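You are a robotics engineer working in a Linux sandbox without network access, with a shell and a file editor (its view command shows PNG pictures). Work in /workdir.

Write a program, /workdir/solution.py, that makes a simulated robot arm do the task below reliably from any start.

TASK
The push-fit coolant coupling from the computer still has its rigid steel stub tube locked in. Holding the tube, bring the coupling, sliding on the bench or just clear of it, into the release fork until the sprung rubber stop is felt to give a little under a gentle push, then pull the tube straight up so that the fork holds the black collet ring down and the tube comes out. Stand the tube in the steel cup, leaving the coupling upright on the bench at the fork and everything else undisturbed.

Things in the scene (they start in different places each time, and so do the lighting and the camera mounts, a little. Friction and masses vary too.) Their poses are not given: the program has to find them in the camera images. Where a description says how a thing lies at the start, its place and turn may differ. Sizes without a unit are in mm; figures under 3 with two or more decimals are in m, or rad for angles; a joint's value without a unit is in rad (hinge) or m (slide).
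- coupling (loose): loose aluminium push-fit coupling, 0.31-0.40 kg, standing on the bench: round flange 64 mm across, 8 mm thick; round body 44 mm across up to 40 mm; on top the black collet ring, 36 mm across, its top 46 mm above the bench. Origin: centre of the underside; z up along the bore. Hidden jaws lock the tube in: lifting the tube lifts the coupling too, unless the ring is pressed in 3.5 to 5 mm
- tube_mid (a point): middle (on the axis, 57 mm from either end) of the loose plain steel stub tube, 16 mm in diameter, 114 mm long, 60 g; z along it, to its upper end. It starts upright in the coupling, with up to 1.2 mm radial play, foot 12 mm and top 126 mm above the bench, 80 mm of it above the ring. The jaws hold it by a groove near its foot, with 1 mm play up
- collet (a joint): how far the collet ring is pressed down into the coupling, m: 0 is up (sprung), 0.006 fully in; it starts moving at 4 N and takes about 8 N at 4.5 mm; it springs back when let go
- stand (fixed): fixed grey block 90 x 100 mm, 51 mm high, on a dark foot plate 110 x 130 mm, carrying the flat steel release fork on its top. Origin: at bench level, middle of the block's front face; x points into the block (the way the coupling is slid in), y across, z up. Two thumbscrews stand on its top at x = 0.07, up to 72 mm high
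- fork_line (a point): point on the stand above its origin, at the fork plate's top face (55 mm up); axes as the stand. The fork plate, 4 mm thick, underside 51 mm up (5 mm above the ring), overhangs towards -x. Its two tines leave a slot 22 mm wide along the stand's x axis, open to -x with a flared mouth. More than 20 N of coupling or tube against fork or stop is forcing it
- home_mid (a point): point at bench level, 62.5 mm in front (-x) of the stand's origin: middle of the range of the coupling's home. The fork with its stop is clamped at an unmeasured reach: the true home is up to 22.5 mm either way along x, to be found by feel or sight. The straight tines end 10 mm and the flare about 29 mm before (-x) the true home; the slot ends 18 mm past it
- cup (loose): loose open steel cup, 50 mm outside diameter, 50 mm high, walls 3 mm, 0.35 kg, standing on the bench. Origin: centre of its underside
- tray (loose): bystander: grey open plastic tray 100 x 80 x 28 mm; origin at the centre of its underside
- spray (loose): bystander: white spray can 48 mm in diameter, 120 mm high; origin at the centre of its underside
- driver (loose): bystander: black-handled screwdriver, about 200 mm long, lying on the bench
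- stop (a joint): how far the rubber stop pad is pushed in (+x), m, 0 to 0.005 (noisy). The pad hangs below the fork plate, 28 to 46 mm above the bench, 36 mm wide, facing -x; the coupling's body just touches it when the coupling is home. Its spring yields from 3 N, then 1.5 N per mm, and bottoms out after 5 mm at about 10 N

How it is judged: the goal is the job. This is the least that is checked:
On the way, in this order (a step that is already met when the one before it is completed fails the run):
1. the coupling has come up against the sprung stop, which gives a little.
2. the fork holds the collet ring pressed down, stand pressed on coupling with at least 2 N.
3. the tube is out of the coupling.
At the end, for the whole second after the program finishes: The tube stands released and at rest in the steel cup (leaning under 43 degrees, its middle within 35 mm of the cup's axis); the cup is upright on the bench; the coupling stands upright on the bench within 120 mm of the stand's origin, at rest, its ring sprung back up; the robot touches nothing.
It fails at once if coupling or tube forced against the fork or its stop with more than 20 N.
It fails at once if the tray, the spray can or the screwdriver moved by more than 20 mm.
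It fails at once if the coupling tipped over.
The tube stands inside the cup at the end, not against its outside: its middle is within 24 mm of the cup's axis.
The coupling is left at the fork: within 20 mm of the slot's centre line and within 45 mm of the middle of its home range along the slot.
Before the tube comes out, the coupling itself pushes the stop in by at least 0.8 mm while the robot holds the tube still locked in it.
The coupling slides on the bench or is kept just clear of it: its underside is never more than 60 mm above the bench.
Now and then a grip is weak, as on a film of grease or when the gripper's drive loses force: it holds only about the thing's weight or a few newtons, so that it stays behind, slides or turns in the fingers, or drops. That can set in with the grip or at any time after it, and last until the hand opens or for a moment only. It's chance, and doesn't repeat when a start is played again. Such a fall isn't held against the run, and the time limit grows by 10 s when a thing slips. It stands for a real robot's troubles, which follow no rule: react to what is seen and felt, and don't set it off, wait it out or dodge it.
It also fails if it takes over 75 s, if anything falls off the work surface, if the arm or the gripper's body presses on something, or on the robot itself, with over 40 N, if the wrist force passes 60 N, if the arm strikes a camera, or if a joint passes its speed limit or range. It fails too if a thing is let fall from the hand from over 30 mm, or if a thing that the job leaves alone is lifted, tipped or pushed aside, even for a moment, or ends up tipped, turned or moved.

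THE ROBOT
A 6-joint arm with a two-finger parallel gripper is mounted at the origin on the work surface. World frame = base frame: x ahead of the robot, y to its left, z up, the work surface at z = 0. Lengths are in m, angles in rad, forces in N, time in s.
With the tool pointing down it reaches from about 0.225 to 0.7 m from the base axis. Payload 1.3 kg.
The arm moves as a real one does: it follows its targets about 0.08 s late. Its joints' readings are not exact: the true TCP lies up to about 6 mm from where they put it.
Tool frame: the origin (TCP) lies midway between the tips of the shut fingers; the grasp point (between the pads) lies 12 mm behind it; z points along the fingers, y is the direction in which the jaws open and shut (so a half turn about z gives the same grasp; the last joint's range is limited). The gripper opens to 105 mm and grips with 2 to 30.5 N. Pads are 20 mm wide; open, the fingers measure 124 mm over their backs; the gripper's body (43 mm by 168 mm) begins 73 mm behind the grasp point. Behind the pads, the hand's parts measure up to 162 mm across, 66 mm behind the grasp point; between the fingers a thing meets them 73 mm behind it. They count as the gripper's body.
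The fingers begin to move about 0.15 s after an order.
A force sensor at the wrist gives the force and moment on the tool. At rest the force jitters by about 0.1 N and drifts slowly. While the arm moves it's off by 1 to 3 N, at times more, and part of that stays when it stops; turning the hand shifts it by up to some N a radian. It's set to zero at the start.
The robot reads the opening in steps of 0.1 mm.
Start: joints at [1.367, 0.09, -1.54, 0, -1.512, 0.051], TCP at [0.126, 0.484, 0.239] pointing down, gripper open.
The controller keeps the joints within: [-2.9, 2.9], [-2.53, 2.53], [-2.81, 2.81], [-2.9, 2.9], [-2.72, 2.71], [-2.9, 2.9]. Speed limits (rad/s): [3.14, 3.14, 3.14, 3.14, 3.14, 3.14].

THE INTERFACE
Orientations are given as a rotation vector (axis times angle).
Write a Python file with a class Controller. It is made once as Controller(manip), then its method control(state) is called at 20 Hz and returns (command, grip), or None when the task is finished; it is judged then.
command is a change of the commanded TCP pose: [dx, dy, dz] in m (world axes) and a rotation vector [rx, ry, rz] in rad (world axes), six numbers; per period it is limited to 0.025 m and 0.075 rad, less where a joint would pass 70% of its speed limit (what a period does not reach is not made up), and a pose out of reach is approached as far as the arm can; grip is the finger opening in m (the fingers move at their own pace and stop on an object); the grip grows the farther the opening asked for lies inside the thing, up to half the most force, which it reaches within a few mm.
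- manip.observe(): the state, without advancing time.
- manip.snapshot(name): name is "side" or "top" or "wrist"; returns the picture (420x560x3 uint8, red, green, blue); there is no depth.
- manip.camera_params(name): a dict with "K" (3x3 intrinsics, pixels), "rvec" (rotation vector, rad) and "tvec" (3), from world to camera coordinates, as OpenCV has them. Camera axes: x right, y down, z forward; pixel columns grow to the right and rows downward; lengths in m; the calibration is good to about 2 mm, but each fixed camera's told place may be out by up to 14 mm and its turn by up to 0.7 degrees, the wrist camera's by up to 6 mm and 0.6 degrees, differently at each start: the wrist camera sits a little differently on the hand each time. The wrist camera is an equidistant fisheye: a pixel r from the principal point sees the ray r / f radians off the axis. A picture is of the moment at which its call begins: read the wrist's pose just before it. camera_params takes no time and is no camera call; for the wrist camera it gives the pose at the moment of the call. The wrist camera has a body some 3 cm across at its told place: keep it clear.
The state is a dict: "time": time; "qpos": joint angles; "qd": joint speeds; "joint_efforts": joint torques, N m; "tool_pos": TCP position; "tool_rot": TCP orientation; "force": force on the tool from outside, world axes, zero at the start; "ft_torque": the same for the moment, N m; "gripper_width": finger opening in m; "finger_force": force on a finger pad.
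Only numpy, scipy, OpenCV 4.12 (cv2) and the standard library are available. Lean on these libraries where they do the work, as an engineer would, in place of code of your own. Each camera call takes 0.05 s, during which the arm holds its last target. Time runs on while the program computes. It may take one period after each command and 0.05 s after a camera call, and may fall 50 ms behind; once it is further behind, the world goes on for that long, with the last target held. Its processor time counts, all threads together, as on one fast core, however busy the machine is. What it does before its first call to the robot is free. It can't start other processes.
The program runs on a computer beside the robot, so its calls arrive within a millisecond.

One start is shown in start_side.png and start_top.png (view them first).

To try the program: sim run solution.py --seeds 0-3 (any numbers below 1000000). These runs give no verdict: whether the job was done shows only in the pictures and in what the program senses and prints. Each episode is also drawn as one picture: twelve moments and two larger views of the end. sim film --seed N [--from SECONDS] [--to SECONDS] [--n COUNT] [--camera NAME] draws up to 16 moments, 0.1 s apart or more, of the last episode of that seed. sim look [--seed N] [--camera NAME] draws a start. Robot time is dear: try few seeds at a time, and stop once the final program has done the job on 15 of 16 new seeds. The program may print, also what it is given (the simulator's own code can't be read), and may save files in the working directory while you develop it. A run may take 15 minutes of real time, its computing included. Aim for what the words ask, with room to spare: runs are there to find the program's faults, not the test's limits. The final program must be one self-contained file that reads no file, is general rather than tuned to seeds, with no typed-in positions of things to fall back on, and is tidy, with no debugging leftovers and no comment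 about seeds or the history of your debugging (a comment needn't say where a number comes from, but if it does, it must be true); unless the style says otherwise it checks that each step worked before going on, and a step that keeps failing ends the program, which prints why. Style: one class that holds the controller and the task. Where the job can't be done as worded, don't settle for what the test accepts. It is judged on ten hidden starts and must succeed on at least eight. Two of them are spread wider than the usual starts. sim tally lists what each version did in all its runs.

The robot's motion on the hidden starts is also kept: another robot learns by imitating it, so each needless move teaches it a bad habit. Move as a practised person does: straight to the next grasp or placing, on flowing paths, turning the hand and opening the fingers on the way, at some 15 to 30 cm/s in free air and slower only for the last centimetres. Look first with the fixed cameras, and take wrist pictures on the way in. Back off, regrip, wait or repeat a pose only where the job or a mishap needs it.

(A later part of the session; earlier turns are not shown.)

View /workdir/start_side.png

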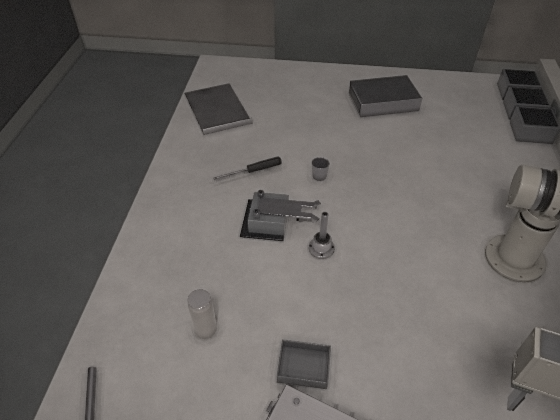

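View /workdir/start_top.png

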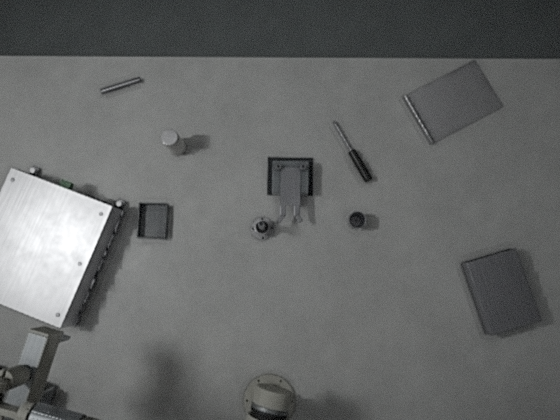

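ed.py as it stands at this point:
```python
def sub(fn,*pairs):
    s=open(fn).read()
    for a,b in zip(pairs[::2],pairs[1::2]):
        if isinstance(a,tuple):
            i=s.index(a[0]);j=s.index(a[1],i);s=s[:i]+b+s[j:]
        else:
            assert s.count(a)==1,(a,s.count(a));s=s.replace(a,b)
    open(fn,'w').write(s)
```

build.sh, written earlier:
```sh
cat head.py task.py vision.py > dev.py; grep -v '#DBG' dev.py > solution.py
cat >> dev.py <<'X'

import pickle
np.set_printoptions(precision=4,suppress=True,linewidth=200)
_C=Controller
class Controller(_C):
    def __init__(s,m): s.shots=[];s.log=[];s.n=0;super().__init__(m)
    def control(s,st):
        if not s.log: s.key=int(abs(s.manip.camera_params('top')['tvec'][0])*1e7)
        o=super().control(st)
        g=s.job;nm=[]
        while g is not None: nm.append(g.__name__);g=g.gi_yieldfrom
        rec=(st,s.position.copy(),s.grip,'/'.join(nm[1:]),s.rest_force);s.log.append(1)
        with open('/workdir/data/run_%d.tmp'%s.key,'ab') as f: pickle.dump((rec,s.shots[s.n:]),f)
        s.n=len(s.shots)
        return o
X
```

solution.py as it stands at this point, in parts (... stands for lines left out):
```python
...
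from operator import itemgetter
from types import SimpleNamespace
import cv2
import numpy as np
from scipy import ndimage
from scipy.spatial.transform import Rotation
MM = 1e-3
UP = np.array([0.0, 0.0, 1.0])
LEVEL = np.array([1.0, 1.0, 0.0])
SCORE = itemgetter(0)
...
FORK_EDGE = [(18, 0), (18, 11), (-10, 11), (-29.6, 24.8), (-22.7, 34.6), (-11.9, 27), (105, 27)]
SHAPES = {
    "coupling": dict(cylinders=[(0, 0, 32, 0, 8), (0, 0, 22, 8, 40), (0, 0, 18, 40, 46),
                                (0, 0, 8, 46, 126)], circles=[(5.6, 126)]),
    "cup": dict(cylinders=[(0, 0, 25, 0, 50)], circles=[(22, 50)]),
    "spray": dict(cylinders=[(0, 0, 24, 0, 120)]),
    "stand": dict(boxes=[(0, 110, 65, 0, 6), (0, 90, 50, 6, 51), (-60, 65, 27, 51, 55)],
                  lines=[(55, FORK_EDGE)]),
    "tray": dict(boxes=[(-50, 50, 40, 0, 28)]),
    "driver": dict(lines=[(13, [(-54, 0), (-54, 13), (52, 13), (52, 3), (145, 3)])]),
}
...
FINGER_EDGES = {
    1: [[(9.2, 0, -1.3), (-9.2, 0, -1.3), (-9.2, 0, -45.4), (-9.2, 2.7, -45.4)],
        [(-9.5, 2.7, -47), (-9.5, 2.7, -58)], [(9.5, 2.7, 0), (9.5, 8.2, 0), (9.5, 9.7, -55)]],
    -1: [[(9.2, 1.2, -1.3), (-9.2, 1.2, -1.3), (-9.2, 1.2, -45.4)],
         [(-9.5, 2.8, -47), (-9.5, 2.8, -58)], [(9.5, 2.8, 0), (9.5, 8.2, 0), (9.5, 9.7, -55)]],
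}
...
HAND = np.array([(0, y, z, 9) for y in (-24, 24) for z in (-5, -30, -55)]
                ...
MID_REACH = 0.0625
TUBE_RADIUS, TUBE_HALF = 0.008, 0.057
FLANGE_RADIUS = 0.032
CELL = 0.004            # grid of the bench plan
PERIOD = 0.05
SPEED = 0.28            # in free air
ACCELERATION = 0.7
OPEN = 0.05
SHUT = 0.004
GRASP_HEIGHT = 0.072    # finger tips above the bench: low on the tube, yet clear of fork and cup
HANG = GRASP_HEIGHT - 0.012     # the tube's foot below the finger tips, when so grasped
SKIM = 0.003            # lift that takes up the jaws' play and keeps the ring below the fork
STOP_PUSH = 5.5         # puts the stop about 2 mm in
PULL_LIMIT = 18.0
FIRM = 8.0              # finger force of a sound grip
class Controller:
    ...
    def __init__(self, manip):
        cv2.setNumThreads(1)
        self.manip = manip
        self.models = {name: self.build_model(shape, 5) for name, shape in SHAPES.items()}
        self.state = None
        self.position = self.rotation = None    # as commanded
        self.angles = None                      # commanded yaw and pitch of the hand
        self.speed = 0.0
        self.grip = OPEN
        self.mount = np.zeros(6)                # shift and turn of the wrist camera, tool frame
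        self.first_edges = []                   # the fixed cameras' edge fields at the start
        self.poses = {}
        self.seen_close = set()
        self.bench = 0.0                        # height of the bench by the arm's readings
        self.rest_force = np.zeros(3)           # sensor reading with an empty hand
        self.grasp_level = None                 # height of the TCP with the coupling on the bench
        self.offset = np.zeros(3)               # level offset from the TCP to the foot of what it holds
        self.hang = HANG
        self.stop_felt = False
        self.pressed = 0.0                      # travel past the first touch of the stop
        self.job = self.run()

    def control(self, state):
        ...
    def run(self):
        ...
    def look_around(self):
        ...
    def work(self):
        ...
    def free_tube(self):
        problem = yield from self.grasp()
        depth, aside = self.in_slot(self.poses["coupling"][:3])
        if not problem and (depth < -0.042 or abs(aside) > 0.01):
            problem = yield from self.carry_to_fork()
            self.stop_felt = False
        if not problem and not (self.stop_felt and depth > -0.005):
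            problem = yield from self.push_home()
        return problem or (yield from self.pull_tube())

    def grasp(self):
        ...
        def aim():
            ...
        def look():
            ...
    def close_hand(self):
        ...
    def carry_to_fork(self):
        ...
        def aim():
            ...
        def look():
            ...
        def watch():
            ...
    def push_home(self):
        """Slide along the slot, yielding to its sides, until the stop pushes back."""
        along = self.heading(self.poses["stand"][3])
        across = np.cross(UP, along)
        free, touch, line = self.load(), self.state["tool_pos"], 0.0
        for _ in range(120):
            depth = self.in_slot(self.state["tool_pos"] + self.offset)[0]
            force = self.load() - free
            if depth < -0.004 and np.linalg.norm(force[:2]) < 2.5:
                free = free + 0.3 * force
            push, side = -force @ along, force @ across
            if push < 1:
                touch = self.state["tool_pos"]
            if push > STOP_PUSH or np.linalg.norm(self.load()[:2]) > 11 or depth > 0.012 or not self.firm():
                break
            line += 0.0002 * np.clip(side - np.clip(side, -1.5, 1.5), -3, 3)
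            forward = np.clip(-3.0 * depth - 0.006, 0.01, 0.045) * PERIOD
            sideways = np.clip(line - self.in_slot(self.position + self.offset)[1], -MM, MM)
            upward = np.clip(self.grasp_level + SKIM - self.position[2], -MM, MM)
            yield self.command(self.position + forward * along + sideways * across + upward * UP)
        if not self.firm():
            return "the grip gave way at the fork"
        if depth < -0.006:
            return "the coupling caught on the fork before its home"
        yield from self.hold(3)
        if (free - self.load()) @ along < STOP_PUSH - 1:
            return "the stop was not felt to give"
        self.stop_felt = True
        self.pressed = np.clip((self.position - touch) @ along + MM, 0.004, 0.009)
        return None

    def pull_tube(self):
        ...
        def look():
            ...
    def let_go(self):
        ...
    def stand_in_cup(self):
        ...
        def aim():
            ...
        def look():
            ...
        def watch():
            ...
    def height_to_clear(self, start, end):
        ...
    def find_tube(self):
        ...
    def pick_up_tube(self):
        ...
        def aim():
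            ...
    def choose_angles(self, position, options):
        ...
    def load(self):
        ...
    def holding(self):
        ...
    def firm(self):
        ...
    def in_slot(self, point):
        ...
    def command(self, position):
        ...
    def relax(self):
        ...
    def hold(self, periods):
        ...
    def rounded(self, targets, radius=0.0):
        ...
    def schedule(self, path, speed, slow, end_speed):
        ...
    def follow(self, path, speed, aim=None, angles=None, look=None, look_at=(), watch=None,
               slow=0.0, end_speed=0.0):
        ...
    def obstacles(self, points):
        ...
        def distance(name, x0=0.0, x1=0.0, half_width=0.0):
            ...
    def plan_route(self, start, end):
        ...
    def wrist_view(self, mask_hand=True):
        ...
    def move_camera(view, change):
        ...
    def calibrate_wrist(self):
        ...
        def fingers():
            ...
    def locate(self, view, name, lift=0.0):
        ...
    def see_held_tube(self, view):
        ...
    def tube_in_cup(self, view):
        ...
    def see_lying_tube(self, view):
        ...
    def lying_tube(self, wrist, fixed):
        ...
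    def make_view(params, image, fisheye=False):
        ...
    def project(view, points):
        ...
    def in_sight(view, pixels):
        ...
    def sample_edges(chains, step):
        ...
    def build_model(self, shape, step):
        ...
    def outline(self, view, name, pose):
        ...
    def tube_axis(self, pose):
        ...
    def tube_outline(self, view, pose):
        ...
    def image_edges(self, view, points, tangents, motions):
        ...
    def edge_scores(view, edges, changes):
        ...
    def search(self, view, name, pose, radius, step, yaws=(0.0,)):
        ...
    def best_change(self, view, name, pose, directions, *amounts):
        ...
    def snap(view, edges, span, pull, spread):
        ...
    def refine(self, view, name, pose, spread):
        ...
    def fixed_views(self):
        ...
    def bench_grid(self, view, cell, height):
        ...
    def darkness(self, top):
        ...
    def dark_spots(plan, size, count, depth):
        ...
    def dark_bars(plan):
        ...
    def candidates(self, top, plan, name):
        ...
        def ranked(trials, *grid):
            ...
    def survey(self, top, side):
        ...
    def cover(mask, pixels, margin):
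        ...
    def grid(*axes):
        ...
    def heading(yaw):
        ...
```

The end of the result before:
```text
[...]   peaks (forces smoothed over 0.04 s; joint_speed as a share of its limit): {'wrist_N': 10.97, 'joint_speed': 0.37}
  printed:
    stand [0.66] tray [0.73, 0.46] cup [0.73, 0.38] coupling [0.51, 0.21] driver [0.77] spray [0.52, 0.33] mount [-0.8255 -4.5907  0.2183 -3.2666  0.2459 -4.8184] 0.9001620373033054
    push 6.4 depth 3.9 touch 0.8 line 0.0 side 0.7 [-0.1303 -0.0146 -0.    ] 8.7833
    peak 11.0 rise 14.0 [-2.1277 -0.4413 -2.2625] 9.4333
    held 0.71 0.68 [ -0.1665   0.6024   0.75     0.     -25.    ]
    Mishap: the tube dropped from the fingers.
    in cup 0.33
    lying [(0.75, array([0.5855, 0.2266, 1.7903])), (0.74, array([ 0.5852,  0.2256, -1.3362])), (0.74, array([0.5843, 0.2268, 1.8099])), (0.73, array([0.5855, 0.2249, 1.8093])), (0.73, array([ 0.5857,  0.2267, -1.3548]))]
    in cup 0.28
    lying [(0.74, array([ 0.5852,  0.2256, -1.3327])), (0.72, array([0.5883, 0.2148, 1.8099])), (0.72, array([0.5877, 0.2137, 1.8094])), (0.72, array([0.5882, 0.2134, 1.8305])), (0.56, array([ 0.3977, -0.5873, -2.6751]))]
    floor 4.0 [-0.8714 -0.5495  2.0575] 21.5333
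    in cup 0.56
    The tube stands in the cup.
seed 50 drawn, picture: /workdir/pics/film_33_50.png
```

```bash
cd /workdir; python3 - <<'E'
from ed import sub
sub('task.py',"        self.stop_felt = False\n        self.pressed","        self.stop_depth = np.inf                # where along the slot the stop was felt\n        self.pressed",
"            self.stop_felt = False\n","            self.stop_depth = np.inf\n","not (self.stop_felt and depth > -0.005):","depth < self.stop_depth - 0.004:",
"self.stop_felt = True","self.stop_depth = self.in_slot(touch + self.offset)[0]")
E
sh build.sh; sed -n 1,480p solution.py; awk 'length>120' solution.py; wc -l solution.py; python3 show.py 4; python3 show.py 19
```

View /workdir/pics/film_33_50.png

View /workdir/m1.png

```text
"""Take the stub tube out of a push-fit coupling at the release fork and stand it in the cup.

Things are found by matching their outlines to image edges: roughly in the fixed cameras, then
finely in wrist pictures taken on the way. The wrist camera is calibrated on the fingers.
A thing's pose is (x, y, z, yaw, reach). The stand's pose is that of the coupling's true home,
and its reach is the distance from there to the block. The tube's pose is that of its middle, with
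its lean towards the yaw in place of the reach. Units are m, rad, N and s unless noted.
"""
from operator import itemgetter
from types import SimpleNamespace

import cv2
import numpy as np
from scipy import ndimage
from scipy.spatial.transform import Rotation

MM = 1e-3
UP = np.array([0.0, 0.0, 1.0])
LEVEL = np.array([1.0, 1.0, 0.0])
SCORE = itemgetter(0)

# Shapes, mm. Cylinder: (x, y, radius, z0, z1). Box: (x0, x1, half width, z0, z1).
# Circle: (radius, z). Line: (z, corners), mirrored about the x axis.
FORK_EDGE = [(18, 0), (18, 11), (-10, 11), (-29.6, 24.8), (-22.7, 34.6), (-11.9, 27), (105, 27)]
SHAPES = {
    "coupling": dict(cylinders=[(0, 0, 32, 0, 8), (0, 0, 22, 8, 40), (0, 0, 18, 40, 46),
                                (0, 0, 8, 46, 126)], circles=[(5.6, 126)]),
    "cup": dict(cylinders=[(0, 0, 25, 0, 50)], circles=[(22, 50)]),
    "spray": dict(cylinders=[(0, 0, 24, 0, 120)]),
    "stand": dict(boxes=[(0, 110, 65, 0, 6), (0, 90, 50, 6, 51), (-60, 65, 27, 51, 55)],
                  lines=[(55, FORK_EDGE)]),
    "tray": dict(boxes=[(-50, 50, 40, 0, 28)]),
    "driver": dict(lines=[(13, [(-54, 0), (-54, 13), (52, 13), (52, 3), (145, 3)])]),
}
# Finger edges in the tool frame, mm, by side; y counts outwards from the gripping face.
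FINGER_EDGES = {
    1: [[(9.2, 0, -1.3), (-9.2, 0, -1.3), (-9.2, 0, -45.4), (-9.2, 2.7, -45.4)],
        [(-9.5, 2.7, -47), (-9.5, 2.7, -58)], [(9.5, 2.7, 0), (9.5, 8.2, 0), (9.5, 9.7, -55)]],
    -1: [[(9.2, 1.2, -1.3), (-9.2, 1.2, -1.3), (-9.2, 1.2, -45.4)],
         [(-9.5, 2.8, -47), (-9.5, 2.8, -58)], [(9.5, 2.8, 0), (9.5, 8.2, 0), (9.5, 9.7, -55)]],
}
# Balls that cover the fingers, the gripper's body, the camera and the wrist: (x, y, z, radius), mm.
HAND = np.array([(0, y, z, 9) for y in (-24, 24) for z in (-5, -30, -55)]
                + [(0, y, -103, 26) for y in (-65, -30, 0, 30, 65)]
                + [(83, -16, -145, 22), (0, 0, -170, 50), (0, 0, -250, 55)]) * MM
MID_REACH = 0.0625
TUBE_RADIUS, TUBE_HALF = 0.008, 0.057
FLANGE_RADIUS = 0.032
CELL = 0.004            # grid of the bench plan

PERIOD = 0.05
SPEED = 0.28            # in free air
ACCELERATION = 0.7
OPEN = 0.05
SHUT = 0.004
GRASP_HEIGHT = 0.072    # finger tips above the bench: low on the tube, yet clear of fork and cup
HANG = GRASP_HEIGHT - 0.012     # the tube's foot below the finger tips, when so grasped
SKIM = 0.003            # lift that takes up the jaws' play and keeps the ring below the fork
STOP_PUSH = 5.5         # puts the stop about 2 mm in
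PULL_LIMIT = 18.0
FIRM = 8.0              # finger force of a sound grip


class Controller:
    """Runs the job as a generator that yields one command each period.

    A step of the job returns None when it worked, or else the reason why it did not.
    """

    def __init__(self, manip):
        cv2.setNumThreads(1)
        self.manip = manip
        self.models = {name: self.build_model(shape, 5) for name, shape in SHAPES.items()}
        self.state = None
        self.position = self.rotation = None    # as commanded
        self.angles = None                      # commanded yaw and pitch of the hand
        self.speed = 0.0
        self.grip = OPEN
        self.mount = np.zeros(6)                # shift and turn of the wrist camera, tool frame
        self.first_edges = []                   # the fixed cameras' edge fields at the start
        self.poses = {}
        self.seen_close = set()
        self.bench = 0.0                        # height of the bench by the arm's readings
        self.rest_force = np.zeros(3)           # sensor reading with an empty hand
        self.grasp_level = None                 # height of the TCP with the coupling on the bench
        self.offset = np.zeros(3)               # level offset from the TCP to the foot of what it holds
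        self.hang = HANG
        self.stop_depth = np.inf                # where along the slot the stop was felt
        self.pressed = 0.0                      # travel past the first touch of the stop
        self.job = self.run()

    def control(self, state):
        self.state = state
        return next(self.job, None)

    # ------------------------------------------------------------------ the job

    def run(self):
        self.position = np.array(self.state["tool_pos"])
        self.rotation = Rotation.from_rotvec(self.state["tool_rot"])
        self.angles = np.array([self.rotation.as_euler("xyz")[2], 0.0])
        problem = self.look_around() or (yield from self.work())
        print(f"Stopped: {problem}." if problem else "The tube stands in the cup.")

    def look_around(self):
        views = self.fixed_views()
        self.first_edges = [view.field for view in views]
        self.poses = self.survey(*views)
        for name in ("stand", "coupling", "cup"):
            if name not in self.poses:
                return f"the {name} was not found"
        return self.calibrate_wrist()

    def work(self):
        """Do the job; after a mishap, take it up again from wherever the tube is."""
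        place = "coupling"
        for _ in range(5):
            problem = yield from (self.free_tube() if place == "coupling" else self.pick_up_tube())
            if problem and place == "coupling":
                print(f"Mishap: {problem}.")
                yield from self.let_go()
                continue
            problem = problem or (yield from self.stand_in_cup())
            if problem:
                print(f"Mishap: {problem}.")
                if self.holding():
                    return problem
            elif self.tube_in_cup(self.wrist_view()):
                return None
            place = yield from self.find_tube()
            if place == "cup":
                return None
            if place is None:
                return "the tube is not to be seen in the cup, in the coupling or at rest on the bench"
        return f"too many mishaps; the last was that {problem or 'the tube did not stay in the cup'}"

    def free_tube(self):
        problem = yield from self.grasp()
        depth, aside = self.in_slot(self.poses["coupling"][:3])
        if not problem and (depth < -0.042 or abs(aside) > 0.01):
            problem = yield from self.carry_to_fork()
            self.stop_depth = np.inf
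        if not problem and depth < self.stop_depth - 0.004:
            problem = yield from self.push_home()
        return problem or (yield from self.pull_tube())

    def grasp(self):
        """Take the tube from above with the jaws along the slot, so that the pads bear the push."""
        def aim():
            return np.r_[self.poses["coupling"][:2], self.bench + GRASP_HEIGHT]

        def look():
            view = self.wrist_view()
            for name in sorted(self.poses, key=lambda n: n != "coupling"):
                self.locate(view, name)
            if "coupling" not in self.seen_close and self.position[2] < 0.16:
                return "the wrist camera does not see the coupling"
            return None

        self.grip, self.hang = OPEN, HANG
        angles = (self.poses["stand"][3] + np.pi / 2, 0.0)
        away = np.linalg.norm((aim() - self.position)[:2])
        if "coupling" in self.seen_close and away < 0.02 and self.position[2] < 0.12:
            problem = yield from self.follow(self.rounded([aim()]), 0.1)
        else:
            over = [aim() + 0.125 * UP, aim()]
            if self.position[2] < 0.17:
                over.insert(0, np.r_[self.position[:2], over[0][2]])
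            problem = yield from self.follow(self.rounded(over, 0.055), SPEED, aim, angles, look,
                                             (0.33, 0.22, 0.13, 0.075, 0.04), slow=0.07)
        problem = problem or (yield from self.close_hand())
        self.grasp_level = aim()[2] if problem else self.state["tool_pos"][2]
        self.offset = (aim() - self.state["tool_pos"]) * LEVEL
        return problem

    def close_hand(self):
        self.grip = SHUT
        yield from self.hold(3)
        self.rest_force = self.state["force"]
        for _ in range(12):
            yield from self.hold(1)
            if self.state["finger_force"] > FIRM:
                break
        return None if self.holding() else "the fingers did not close on the tube"

    def carry_to_fork(self):
        """Skim the coupling to the fork's mouth, lining the two up in the same wrist pictures."""
        def aim():
            mouth = self.poses["stand"][:3] - 0.036 * self.heading(self.poses["stand"][3])
            return np.r_[mouth[:2], self.grasp_level + SKIM] - self.offset

        def look():
            view = self.wrist_view()
            self.locate(view, "stand")
            lift = max(view.tool[2] - self.grasp_level - MM, 0)
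            self.poses["coupling"][:2] = (view.tool + self.offset)[:2]
            self.locate(view, "coupling", lift)
            self.offset = (self.poses["coupling"][:3] - view.tool) * LEVEL
            return "the coupling has shifted in the fingers" if np.linalg.norm(self.offset) > 0.007 else None

        def watch():
            weights.append(-self.load()[2])
            if np.linalg.norm(self.load()[:2]) > 8 or weights[-1] < -4:
                return "the coupling caught on something"
            if self.holding() and self.position[2] > self.grasp_level + 2 * SKIM:
                return None     # above a bystander, where it cannot be set down
            if not self.firm() or (len(weights) > 12 and max(weights[-5:]) < 1.5):
                return "the grip does not carry the coupling"
            return None

        weights = []
        route = self.plan_route(self.poses["coupling"][:2], (aim() + self.offset)[:2])
        path = np.vstack([self.position, route - self.offset + self.grasp_level * UP])
        problem = yield from self.follow(path, 0.18, aim, None, look, (0.12, 0.06, 0.02), watch,
                                         slow=0.03, end_speed=0.045)
        return problem or (None if "stand" in self.seen_close else "the wrist camera does not see the fork")

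    def push_home(self):
        """Slide along the slot, yielding to its sides, until the stop pushes back."""
        along = self.heading(self.poses["stand"][3])
        across = np.cross(UP, along)
        free, touch, line = self.load(), self.state["tool_pos"], 0.0
        for _ in range(120):
            depth = self.in_slot(self.state["tool_pos"] + self.offset)[0]
            force = self.load() - free
            if depth < -0.004 and np.linalg.norm(force[:2]) < 2.5:
                free = free + 0.3 * force
            push, side = -force @ along, force @ across
            if push < 1:
                touch = self.state["tool_pos"]
            if push > STOP_PUSH or np.linalg.norm(self.load()[:2]) > 11 or depth > 0.012 or not self.firm():
                break
            line += 0.0002 * np.clip(side - np.clip(side, -1.5, 1.5), -3, 3)
            forward = np.clip(-3.0 * depth - 0.006, 0.01, 0.045) * PERIOD
            sideways = np.clip(line - self.in_slot(self.position + self.offset)[1], -MM, MM)
            upward = np.clip(self.grasp_level + SKIM - self.position[2], -MM, MM)
            yield self.command(self.position + forward * along + sideways * across + upward * UP)
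        if not self.firm():
            return "the grip gave way at the fork"
        if depth < -0.006:
            return "the coupling caught on the fork before its home"
        yield from self.hold(3)
        if (free - self.load()) @ along < STOP_PUSH - 1:
            return "the stop was not felt to give"
        self.stop_depth = self.in_slot(touch + self.offset)[0]
        self.pressed = np.clip((self.position - touch) @ along + MM, 0.004, 0.009)
        return None

    def pull_tube(self):
        """Ease off the stop and pull up: the load builds as the ring goes in, then drops."""
        def look():
            view = self.wrist_view()
            self.see_held_tube(view)
            if view.tool[2] - self.grasp_level - (self.hang - HANG) < 0.013:
                return "the tube stayed in the coupling"
            return None

        along, peak = self.heading(self.poses["stand"][3]), 0.0
        while True:
            pull, rise = -self.load()[2], self.state["tool_pos"][2] - self.grasp_level
            peak = max(peak, pull)
            if (peak - pull > 6.5 and pull < 5 and rise > 0.01) or (pull < 3 and rise > 0.015):
                break
            if pull > PULL_LIMIT:
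                return "the tube does not come out"
            if self.position[2] - self.grasp_level > 0.027 or not (self.holding() if rise > 0.008 else self.firm()):
                return "the fingers slid on the tube"
            back = min(self.pressed, 0.0015)
            self.pressed -= back
            yield self.command(self.position + 0.02 * PERIOD * UP - back * along)
        self.speed = 0.02
        return (yield from self.follow(
            self.rounded([self.position + 0.035 * UP]), 0.16, look=look, look_at=(0.004,), end_speed=0.16,
            watch=lambda: "the tube does not come out" if -self.load()[2] > 10 else None))

    def let_go(self):
        """Take the load off, set the coupling down, open the hand and see where the coupling is."""
        self.pressed = 0.0
        if np.linalg.norm(self.load()) > 6:
            yield self.relax()
        while self.holding() and self.position[2] > self.grasp_level and self.load()[2] < 2:
            yield self.command(self.position - min(0.002, self.position[2] - self.grasp_level + 1e-6) * UP)
        around_tube, self.grip = self.holding(), OPEN
        if around_tube:
            yield from self.hold(7)
        else:
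            yield from self.follow(self.rounded([np.r_[self.position[:2], 0.175]]), SPEED)
        view, last = self.wrist_view(), np.r_[(self.position + self.offset)[:2], self.bench, 0, 0]
        self.poses["coupling"] = max((self.search(view, "coupling", last + (x, y, 0, 0, 0), 0.015, 0.0015)
                                      for x, y in self.grid(*[np.arange(-0.09, 0.1, 0.03)] * 2)), key=SCORE)[1]
        self.seen_close.discard("coupling")
        self.locate(view, "coupling")

    def stand_in_cup(self):
        """Carry the tube over, lower it until the cup's floor is felt, let go and rise."""
        def aim():
            return np.r_[self.poses["cup"][:2], self.bench + self.hang + 0.01] - self.offset

        def look():
            view = self.wrist_view()
            if self.angles[1] == 0:
                self.see_held_tube(view)
            self.locate(view, "cup")

        def watch():
            if not self.holding():
                return "the tube dropped from the fingers"
            return "the tube met something above the cup's floor" if self.load()[2] > 4 else None

        for _ in range(3):
            level = self.bench + self.hang + self.height_to_clear(self.position, aim())
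            way = [np.r_[self.position[:2], level]] if self.position[2] < level - 0.005 else []
            path = self.rounded(way + [np.r_[aim()[:2], level], aim()], 0.035)
            problem = yield from self.follow(path, SPEED, aim, None, look, (0.17, 0.09), watch,
                                             slow=0.05, end_speed=0.02)
            if not self.holding():
                return problem
            if not problem or self.state["tool_pos"][2] - self.hang - self.bench < 0.035:
                break
            yield self.relax()
        else:
            return problem
        free, lowest = min(self.load()[2], 1.0), self.bench + max(self.hang - 0.015, 0.056)
        while self.load()[2] - free < 2 and self.position[2] > lowest:
            yield self.command(self.position - 0.015 * PERIOD * UP)
        self.grip = 0.045
        yield self.command(np.r_[self.position[:2], self.state["tool_pos"][2]])
        yield from self.hold(5)
        yield from self.follow(self.rounded([self.position - 0.075 * self.rotation.apply(UP)]), 0.2)
        return None

    def height_to_clear(self, start, end):
        """How high the tube's foot must travel: over the stand, and over the can if that is near."""
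        way = np.linspace(start[:2], end[:2], 50)
        near = "spray" in self.poses and np.linalg.norm(way - self.poses["spray"][:2], axis=1).min() < 0.06
        return 0.145 if near else 0.095

    # ------------------------------------------------------------------ a dropped tube

    def find_tube(self):
        """Where the tube has come to rest: "coupling", "cup", "bench" or None."""
        self.grip = 0.07
        yield from self.follow(self.rounded([np.r_[self.position[:2], 0.22]]), SPEED, angles=(self.angles[0], 0.0))
        sightings = []
        while len(sightings) < 8 and sum(pose is None for pose in sightings) < 3:
            yield from self.hold(4)
            wrist = self.wrist_view()
            self.locate(wrist, "cup")
            if self.tube_in_cup(wrist):
                return "cup"
            seated = np.r_[self.poses["stand"][:2], self.bench + GRASP_HEIGHT - HANG + TUBE_HALF, 0, 0]
            if self.search(wrist, "tube", seated, 0.012, 0.001)[0] > 0.55:
                self.poses["coupling"][:2] = seated[:2]
                return "coupling"
            sightings.append(self.lying_tube(wrist, self.fixed_views()))
            latest = [pose for pose in sightings[-2:] if pose is not None]
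            if len(latest) == 2 and np.linalg.norm((latest[1] - latest[0])[:2]) < 0.012:
                self.poses["tube"] = latest[1]
                return "bench"
        return None

    def pick_up_tube(self):
        """Take the lying tube near its upper end with a leaning hand, then swing it upright."""
        def aim():
            pose = self.poses["tube"]
            return np.r_[pose[:2], self.bench + TUBE_RADIUS] + (self.hang - TUBE_HALF) * self.heading(pose[3])

        self.grip, self.hang, self.offset = 0.042, TUBE_HALF + 0.025, np.zeros(3)
        above = np.r_[self.poses["tube"][:2], 0.15] - 0.04 * self.heading(self.angles[0])
        yield from self.follow(self.rounded([above]), SPEED)
        if not self.see_lying_tube(self.wrist_view()):
            return "the fallen tube is out of sight"
        yaw = self.poses["tube"][3]
        take = self.choose_angles(aim(), [(yaw + turn, sign * lean) for lean in (0.5, 0.3)
                                          for turn, sign in ((0, 1), (np.pi, -1))])
        if take is None:
            return "there is no room to take the fallen tube"
        cup = np.r_[self.poses["cup"][:2], self.bench + self.hang]
        bearing, upright = np.arctan2(cup[1], cup[0]), take[1] - np.sign(take[1]) * np.pi / 2
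        inner = np.copysign(1, bearing * take[1])
        put = self.choose_angles(cup, [(bearing + side * turn, upright) for side in (inner, -inner)
                                       for turn in (1.57, 1.2, 1.9)])
        if put is None:
            return "there is no room for the leaning hand at the cup"

        back = np.cos(take[1]) * UP + np.sin(take[1]) * self.heading(take[0])
        yield from self.follow(self.rounded([aim() + 0.17 * back, aim() + 0.07 * back], 0.04), SPEED,
                               angles=take, end_speed=0.1)
        self.rest_force = self.state["force"]
        if (yield from self.follow(self.rounded([aim()]), 0.15, watch=lambda: self.load()[2] > 5, slow=0.04)):
            yield self.relax()
        problem = yield from self.close_hand()
        if problem:
            return problem
        yield from self.follow(self.rounded([self.position + 0.13 * UP]), SPEED, end_speed=0.12)
        over = [np.r_[point[:2], 0.23] for point in (self.position, cup)]
        problem = yield from self.follow(self.rounded(over, 0.04), SPEED, angles=put,
                                         watch=lambda: None if self.holding() else "the tube dropped again")
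        yield from self.hold(3)
        self.rest_force = self.state["force"]
        return problem

    def choose_angles(self, position, options):
        """The first (yaw, pitch) at which the hand gets to a point and back, clear of everything."""
        bearing = np.arctan2(position[1], position[0])
        for yaw, pitch in options:
            twist = (yaw - bearing + np.pi) % (2 * np.pi) - np.pi
            hand = Rotation.from_euler("xyz", (np.pi, pitch, yaw))
            balls = position + np.array([hand.apply(HAND[:, :3] - back * UP) for back in (0, 0.04, 0.08)])
            room = min(np.min(np.maximum(gap, balls[..., 2] - height) - HAND[:, 3])
                       for gap, height in self.obstacles(balls).values())
            if abs(twist) < 2.5 and room > 0 and 0.22 < np.linalg.norm(balls[0, -1, :2]) < 0.69:
                return bearing + twist, pitch
        return None

    # ------------------------------------------------------------------ feeling

    def load(self):
        return self.state["force"] - self.rest_force

    def holding(self):
        return self.grip == SHUT and 0.012 < self.state["gripper_width"] < 0.024

    def firm(self):
        return self.holding() and self.state["finger_force"] > FIRM

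    def in_slot(self, point):
        """How far a point lies past the home, and to the left of the slot's centre line."""
        gap, yaw = point - self.poses["stand"][:3], self.poses["stand"][3]
        return gap @ self.heading(yaw), gap @ self.heading(yaw + np.pi / 2)

    # ------------------------------------------------------------------ moving

    def command(self, position):
        rotation = Rotation.from_euler("xyz", (np.pi, self.angles[1], self.angles[0]))
        change = np.r_[position - self.position, (rotation * self.rotation.inv()).as_rotvec()]
        change /= max(1, np.linalg.norm(change[:3]) / 0.0249, np.linalg.norm(change[3:]) / 0.0749)
        self.position, self.rotation = self.position + change[:3], Rotation.from_rotvec(change[3:]) * self.rotation
        return change, self.grip

    def relax(self):
        """The command that takes the target back to where the arm really is."""
        return self.command(np.array(self.state["tool_pos"]))

    def hold(self, periods):
        self.speed = 0.0
        for _ in range(periods):
            yield self.command(self.position)

    def rounded(self, targets, radius=0.0):
        """A path from here through some targets, with each corner cut by a curve."""
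        corners, share = [self.position, *targets], np.linspace(0, 1, 25)[:, None]
        parts = [corners[0]]
        for before, corner, after in zip(corners, corners[1:], corners[2:]):
            a, b = ((end - corner) * min(0.5, radius / (np.linalg.norm(end - corner) + 1e-9))
                    for end in (before, after))
            parts.append(corner + (1 - share) ** 2 * a + share ** 2 * b)
        return np.vstack(parts + [corners[-1]])

    def schedule(self, path, speed, slow, end_speed):
        """Evenly spaced points of a path, their times and the distance left from each."""
        arc = np.r_[0, np.cumsum(np.linalg.norm(np.diff(path, axis=0), axis=1) + 1e-9)]
        even, step = np.linspace(0, arc[-1], max(5, round(arc[-1] / 0.003)), retstep=True)
        points = np.column_stack([np.interp(even, arc, axis) for axis in path.T])
        left = arc[-1] - even
        bend = np.pad(np.linalg.norm(np.diff(points, 2, axis=0), axis=1), 1) / step ** 2
        limit = np.minimum(np.where(left < slow, min(speed, 0.11), speed) ** 2, ACCELERATION / (bend + 1e-9))
        limit[0], limit[-1] = self.speed ** 2, end_speed ** 2
        speeds = np.sqrt(np.min(limit + 2 * ACCELERATION * np.abs(even[:, None] - even), axis=1))
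        return points, np.r_[0, np.cumsum(2 * step / (speeds[1:] + speeds[:-1]))], left

    def follow(self, path, speed, aim=None, angles=None, look=None, look_at=(), watch=None,
               slow=0.0, end_speed=0.0):
        """Travel a path, turning the hand on the way and going gently for the last `slow` metres.

        `look` is called at each of the distances `look_at` from the end, the path is bent to
        end at the latest `aim()`, and a problem that `watch` reports ends the move.
        """
        points, times, left = self.schedule(path, speed, slow, end_speed)
        start = self.angles
998 solution.py
2.11 [317.4 219.3 215.7] stan 0.74 [561.   52.7  -0.  -64.6  56.9] cup 0.68 [454.  341.1  -0. ] spra 0.45 [628.8 277.2  -0. ]
2.51 [380.4 130.7 207.6] stan 0.67 [561.6  51.3  -0.  -53.8  53.9] spra 0.42 [627.1 277.6  -0. ]
2.86 [433.5  58.4 199.2] coup 0.68 [461.2  20.8 -10.5] stan 0.61 [567.8  47.4 -10.4 -40.5  58.2]
3.16 [460.1  25.4 156.3] coup 0.63 [460.   23.   -7.9] stan 0.62 [566.4  48.5  -7.8 -40.9  57.7]
3.51 [460.9  22.7 109. ] coup 0.65 [460.4  22.4  -7.3] stan 0.66 [568.   48.6  -7.1 -42.9  55.8]
4.61 [467.6  27.9  67.7] stan 0.56 [566.2  48.   -7.1 -39.2  58.5] coup 0.50 [468.2  27.9  -5.2]
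4.86 [503.   44.3  67.9] stan 0.58 [569.2  47.2  -7.  -32.3  55.2] coup 0.50 [503.5  43.5  -5. ]
7.71 [567.9  47.4  68.1] coup 0.43 [562.   46.6  -7.2]
10.06 [564.8  47.  104.3] tube 0.62 [564.6  48.2 101.3]
11.21 [492.8 237.  151.3] tube 0.70 [492.5 238.2 148.3] cup 0.73 [454.5 341.7  -7.2]
11.56 [462.3 318.9 151.4] tube 0.66 [462.  319.9 148.4] cup 0.54 [455.3 340.3  -7.2]
13.86 [455.5 338.8 128.6] 
1.88 [312.4 291.1 217.3] coup 0.62 [462.3 115.3  -4.5] cup 0.63 [539.3 198.9  -4.6] spra 0.56 [624.6 228.7  -4.5]
2.28 [378.5 204.2 205.4] coup 0.56 [462.9 112.6  -9.8] stan 0.60 [ 636.2  124.4   -9.8 -717.8   69.3] cup 0.68 [541.6 196.9  -9.8] driv 0.66 [ 602.8 -279.3   -9.8] spra 0.38 [620.7 231.1  -9.8]
2.63 [438.3 137.2 190.8] coup 0.50 [462.2 113.2 -11.4] stan 0.70 [ 636.   127.8  -11.3 -726.    71.3] cup 0.63 [538.  203.1 -11.4] driv 0.82 [ 601.4 -279.4  -11.4] spra 0.56 [622.7 236.5 -11.4]
2.93 [463.6 114.4 150.9] coup 0.69 [459.3 116.4  -9.4] stan 0.77 [ 632.8  130.7   -9.4 -723.2   70. ] cup 0.70 [537.  203.7  -9.4] driv 0.73 [ 599.5 -279.8   -9.4]
3.28 [461.3 114.7 106.4] coup 0.70 [459.7 117.2  -6.8] stan 0.74 [ 630.7  131.7   -6.7 -714.9   71.1] cup 0.72 [536.7 204.3  -6.7]
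4.53 [491.1 108.4  69. ] stan 0.63 [ 632.9  131.2   -6.8 -719.9   72.4] coup 0.55 [491.8 108.5  -3.9]
4.83 [543.5 118.4  68.8] stan 0.61 [ 632.5  131.    -6.8 -714.9   70.7] coup 0.65 [541.9 115.6  -4.1]
5.13 [583.3 148.   66.7] stan 0.77 [ 632.2  129.8   -6.8 -711.5   70.1] coup 0.59 [582.5 146.8  -6.2]
6.68 [631.3 133.7  66.8] coup 0.41 [630.9 133.5  -6.7]
8.88 [629.5 132.3 107.4] tube 0.65 [628.5 131.5 104.4]
9.28 [623.6 139.1 147.6] tube 0.74 [623.  138.7 144.6] cup 0.74 [532.7 205.4  -6.8]
9.68 [552.5 192.8 149.8] tube 0.69 [550.9 191.2 146.8] cup 0.51 [534.1 204.   -6.8]
11.88 [536.4 206.6 130.6]
```

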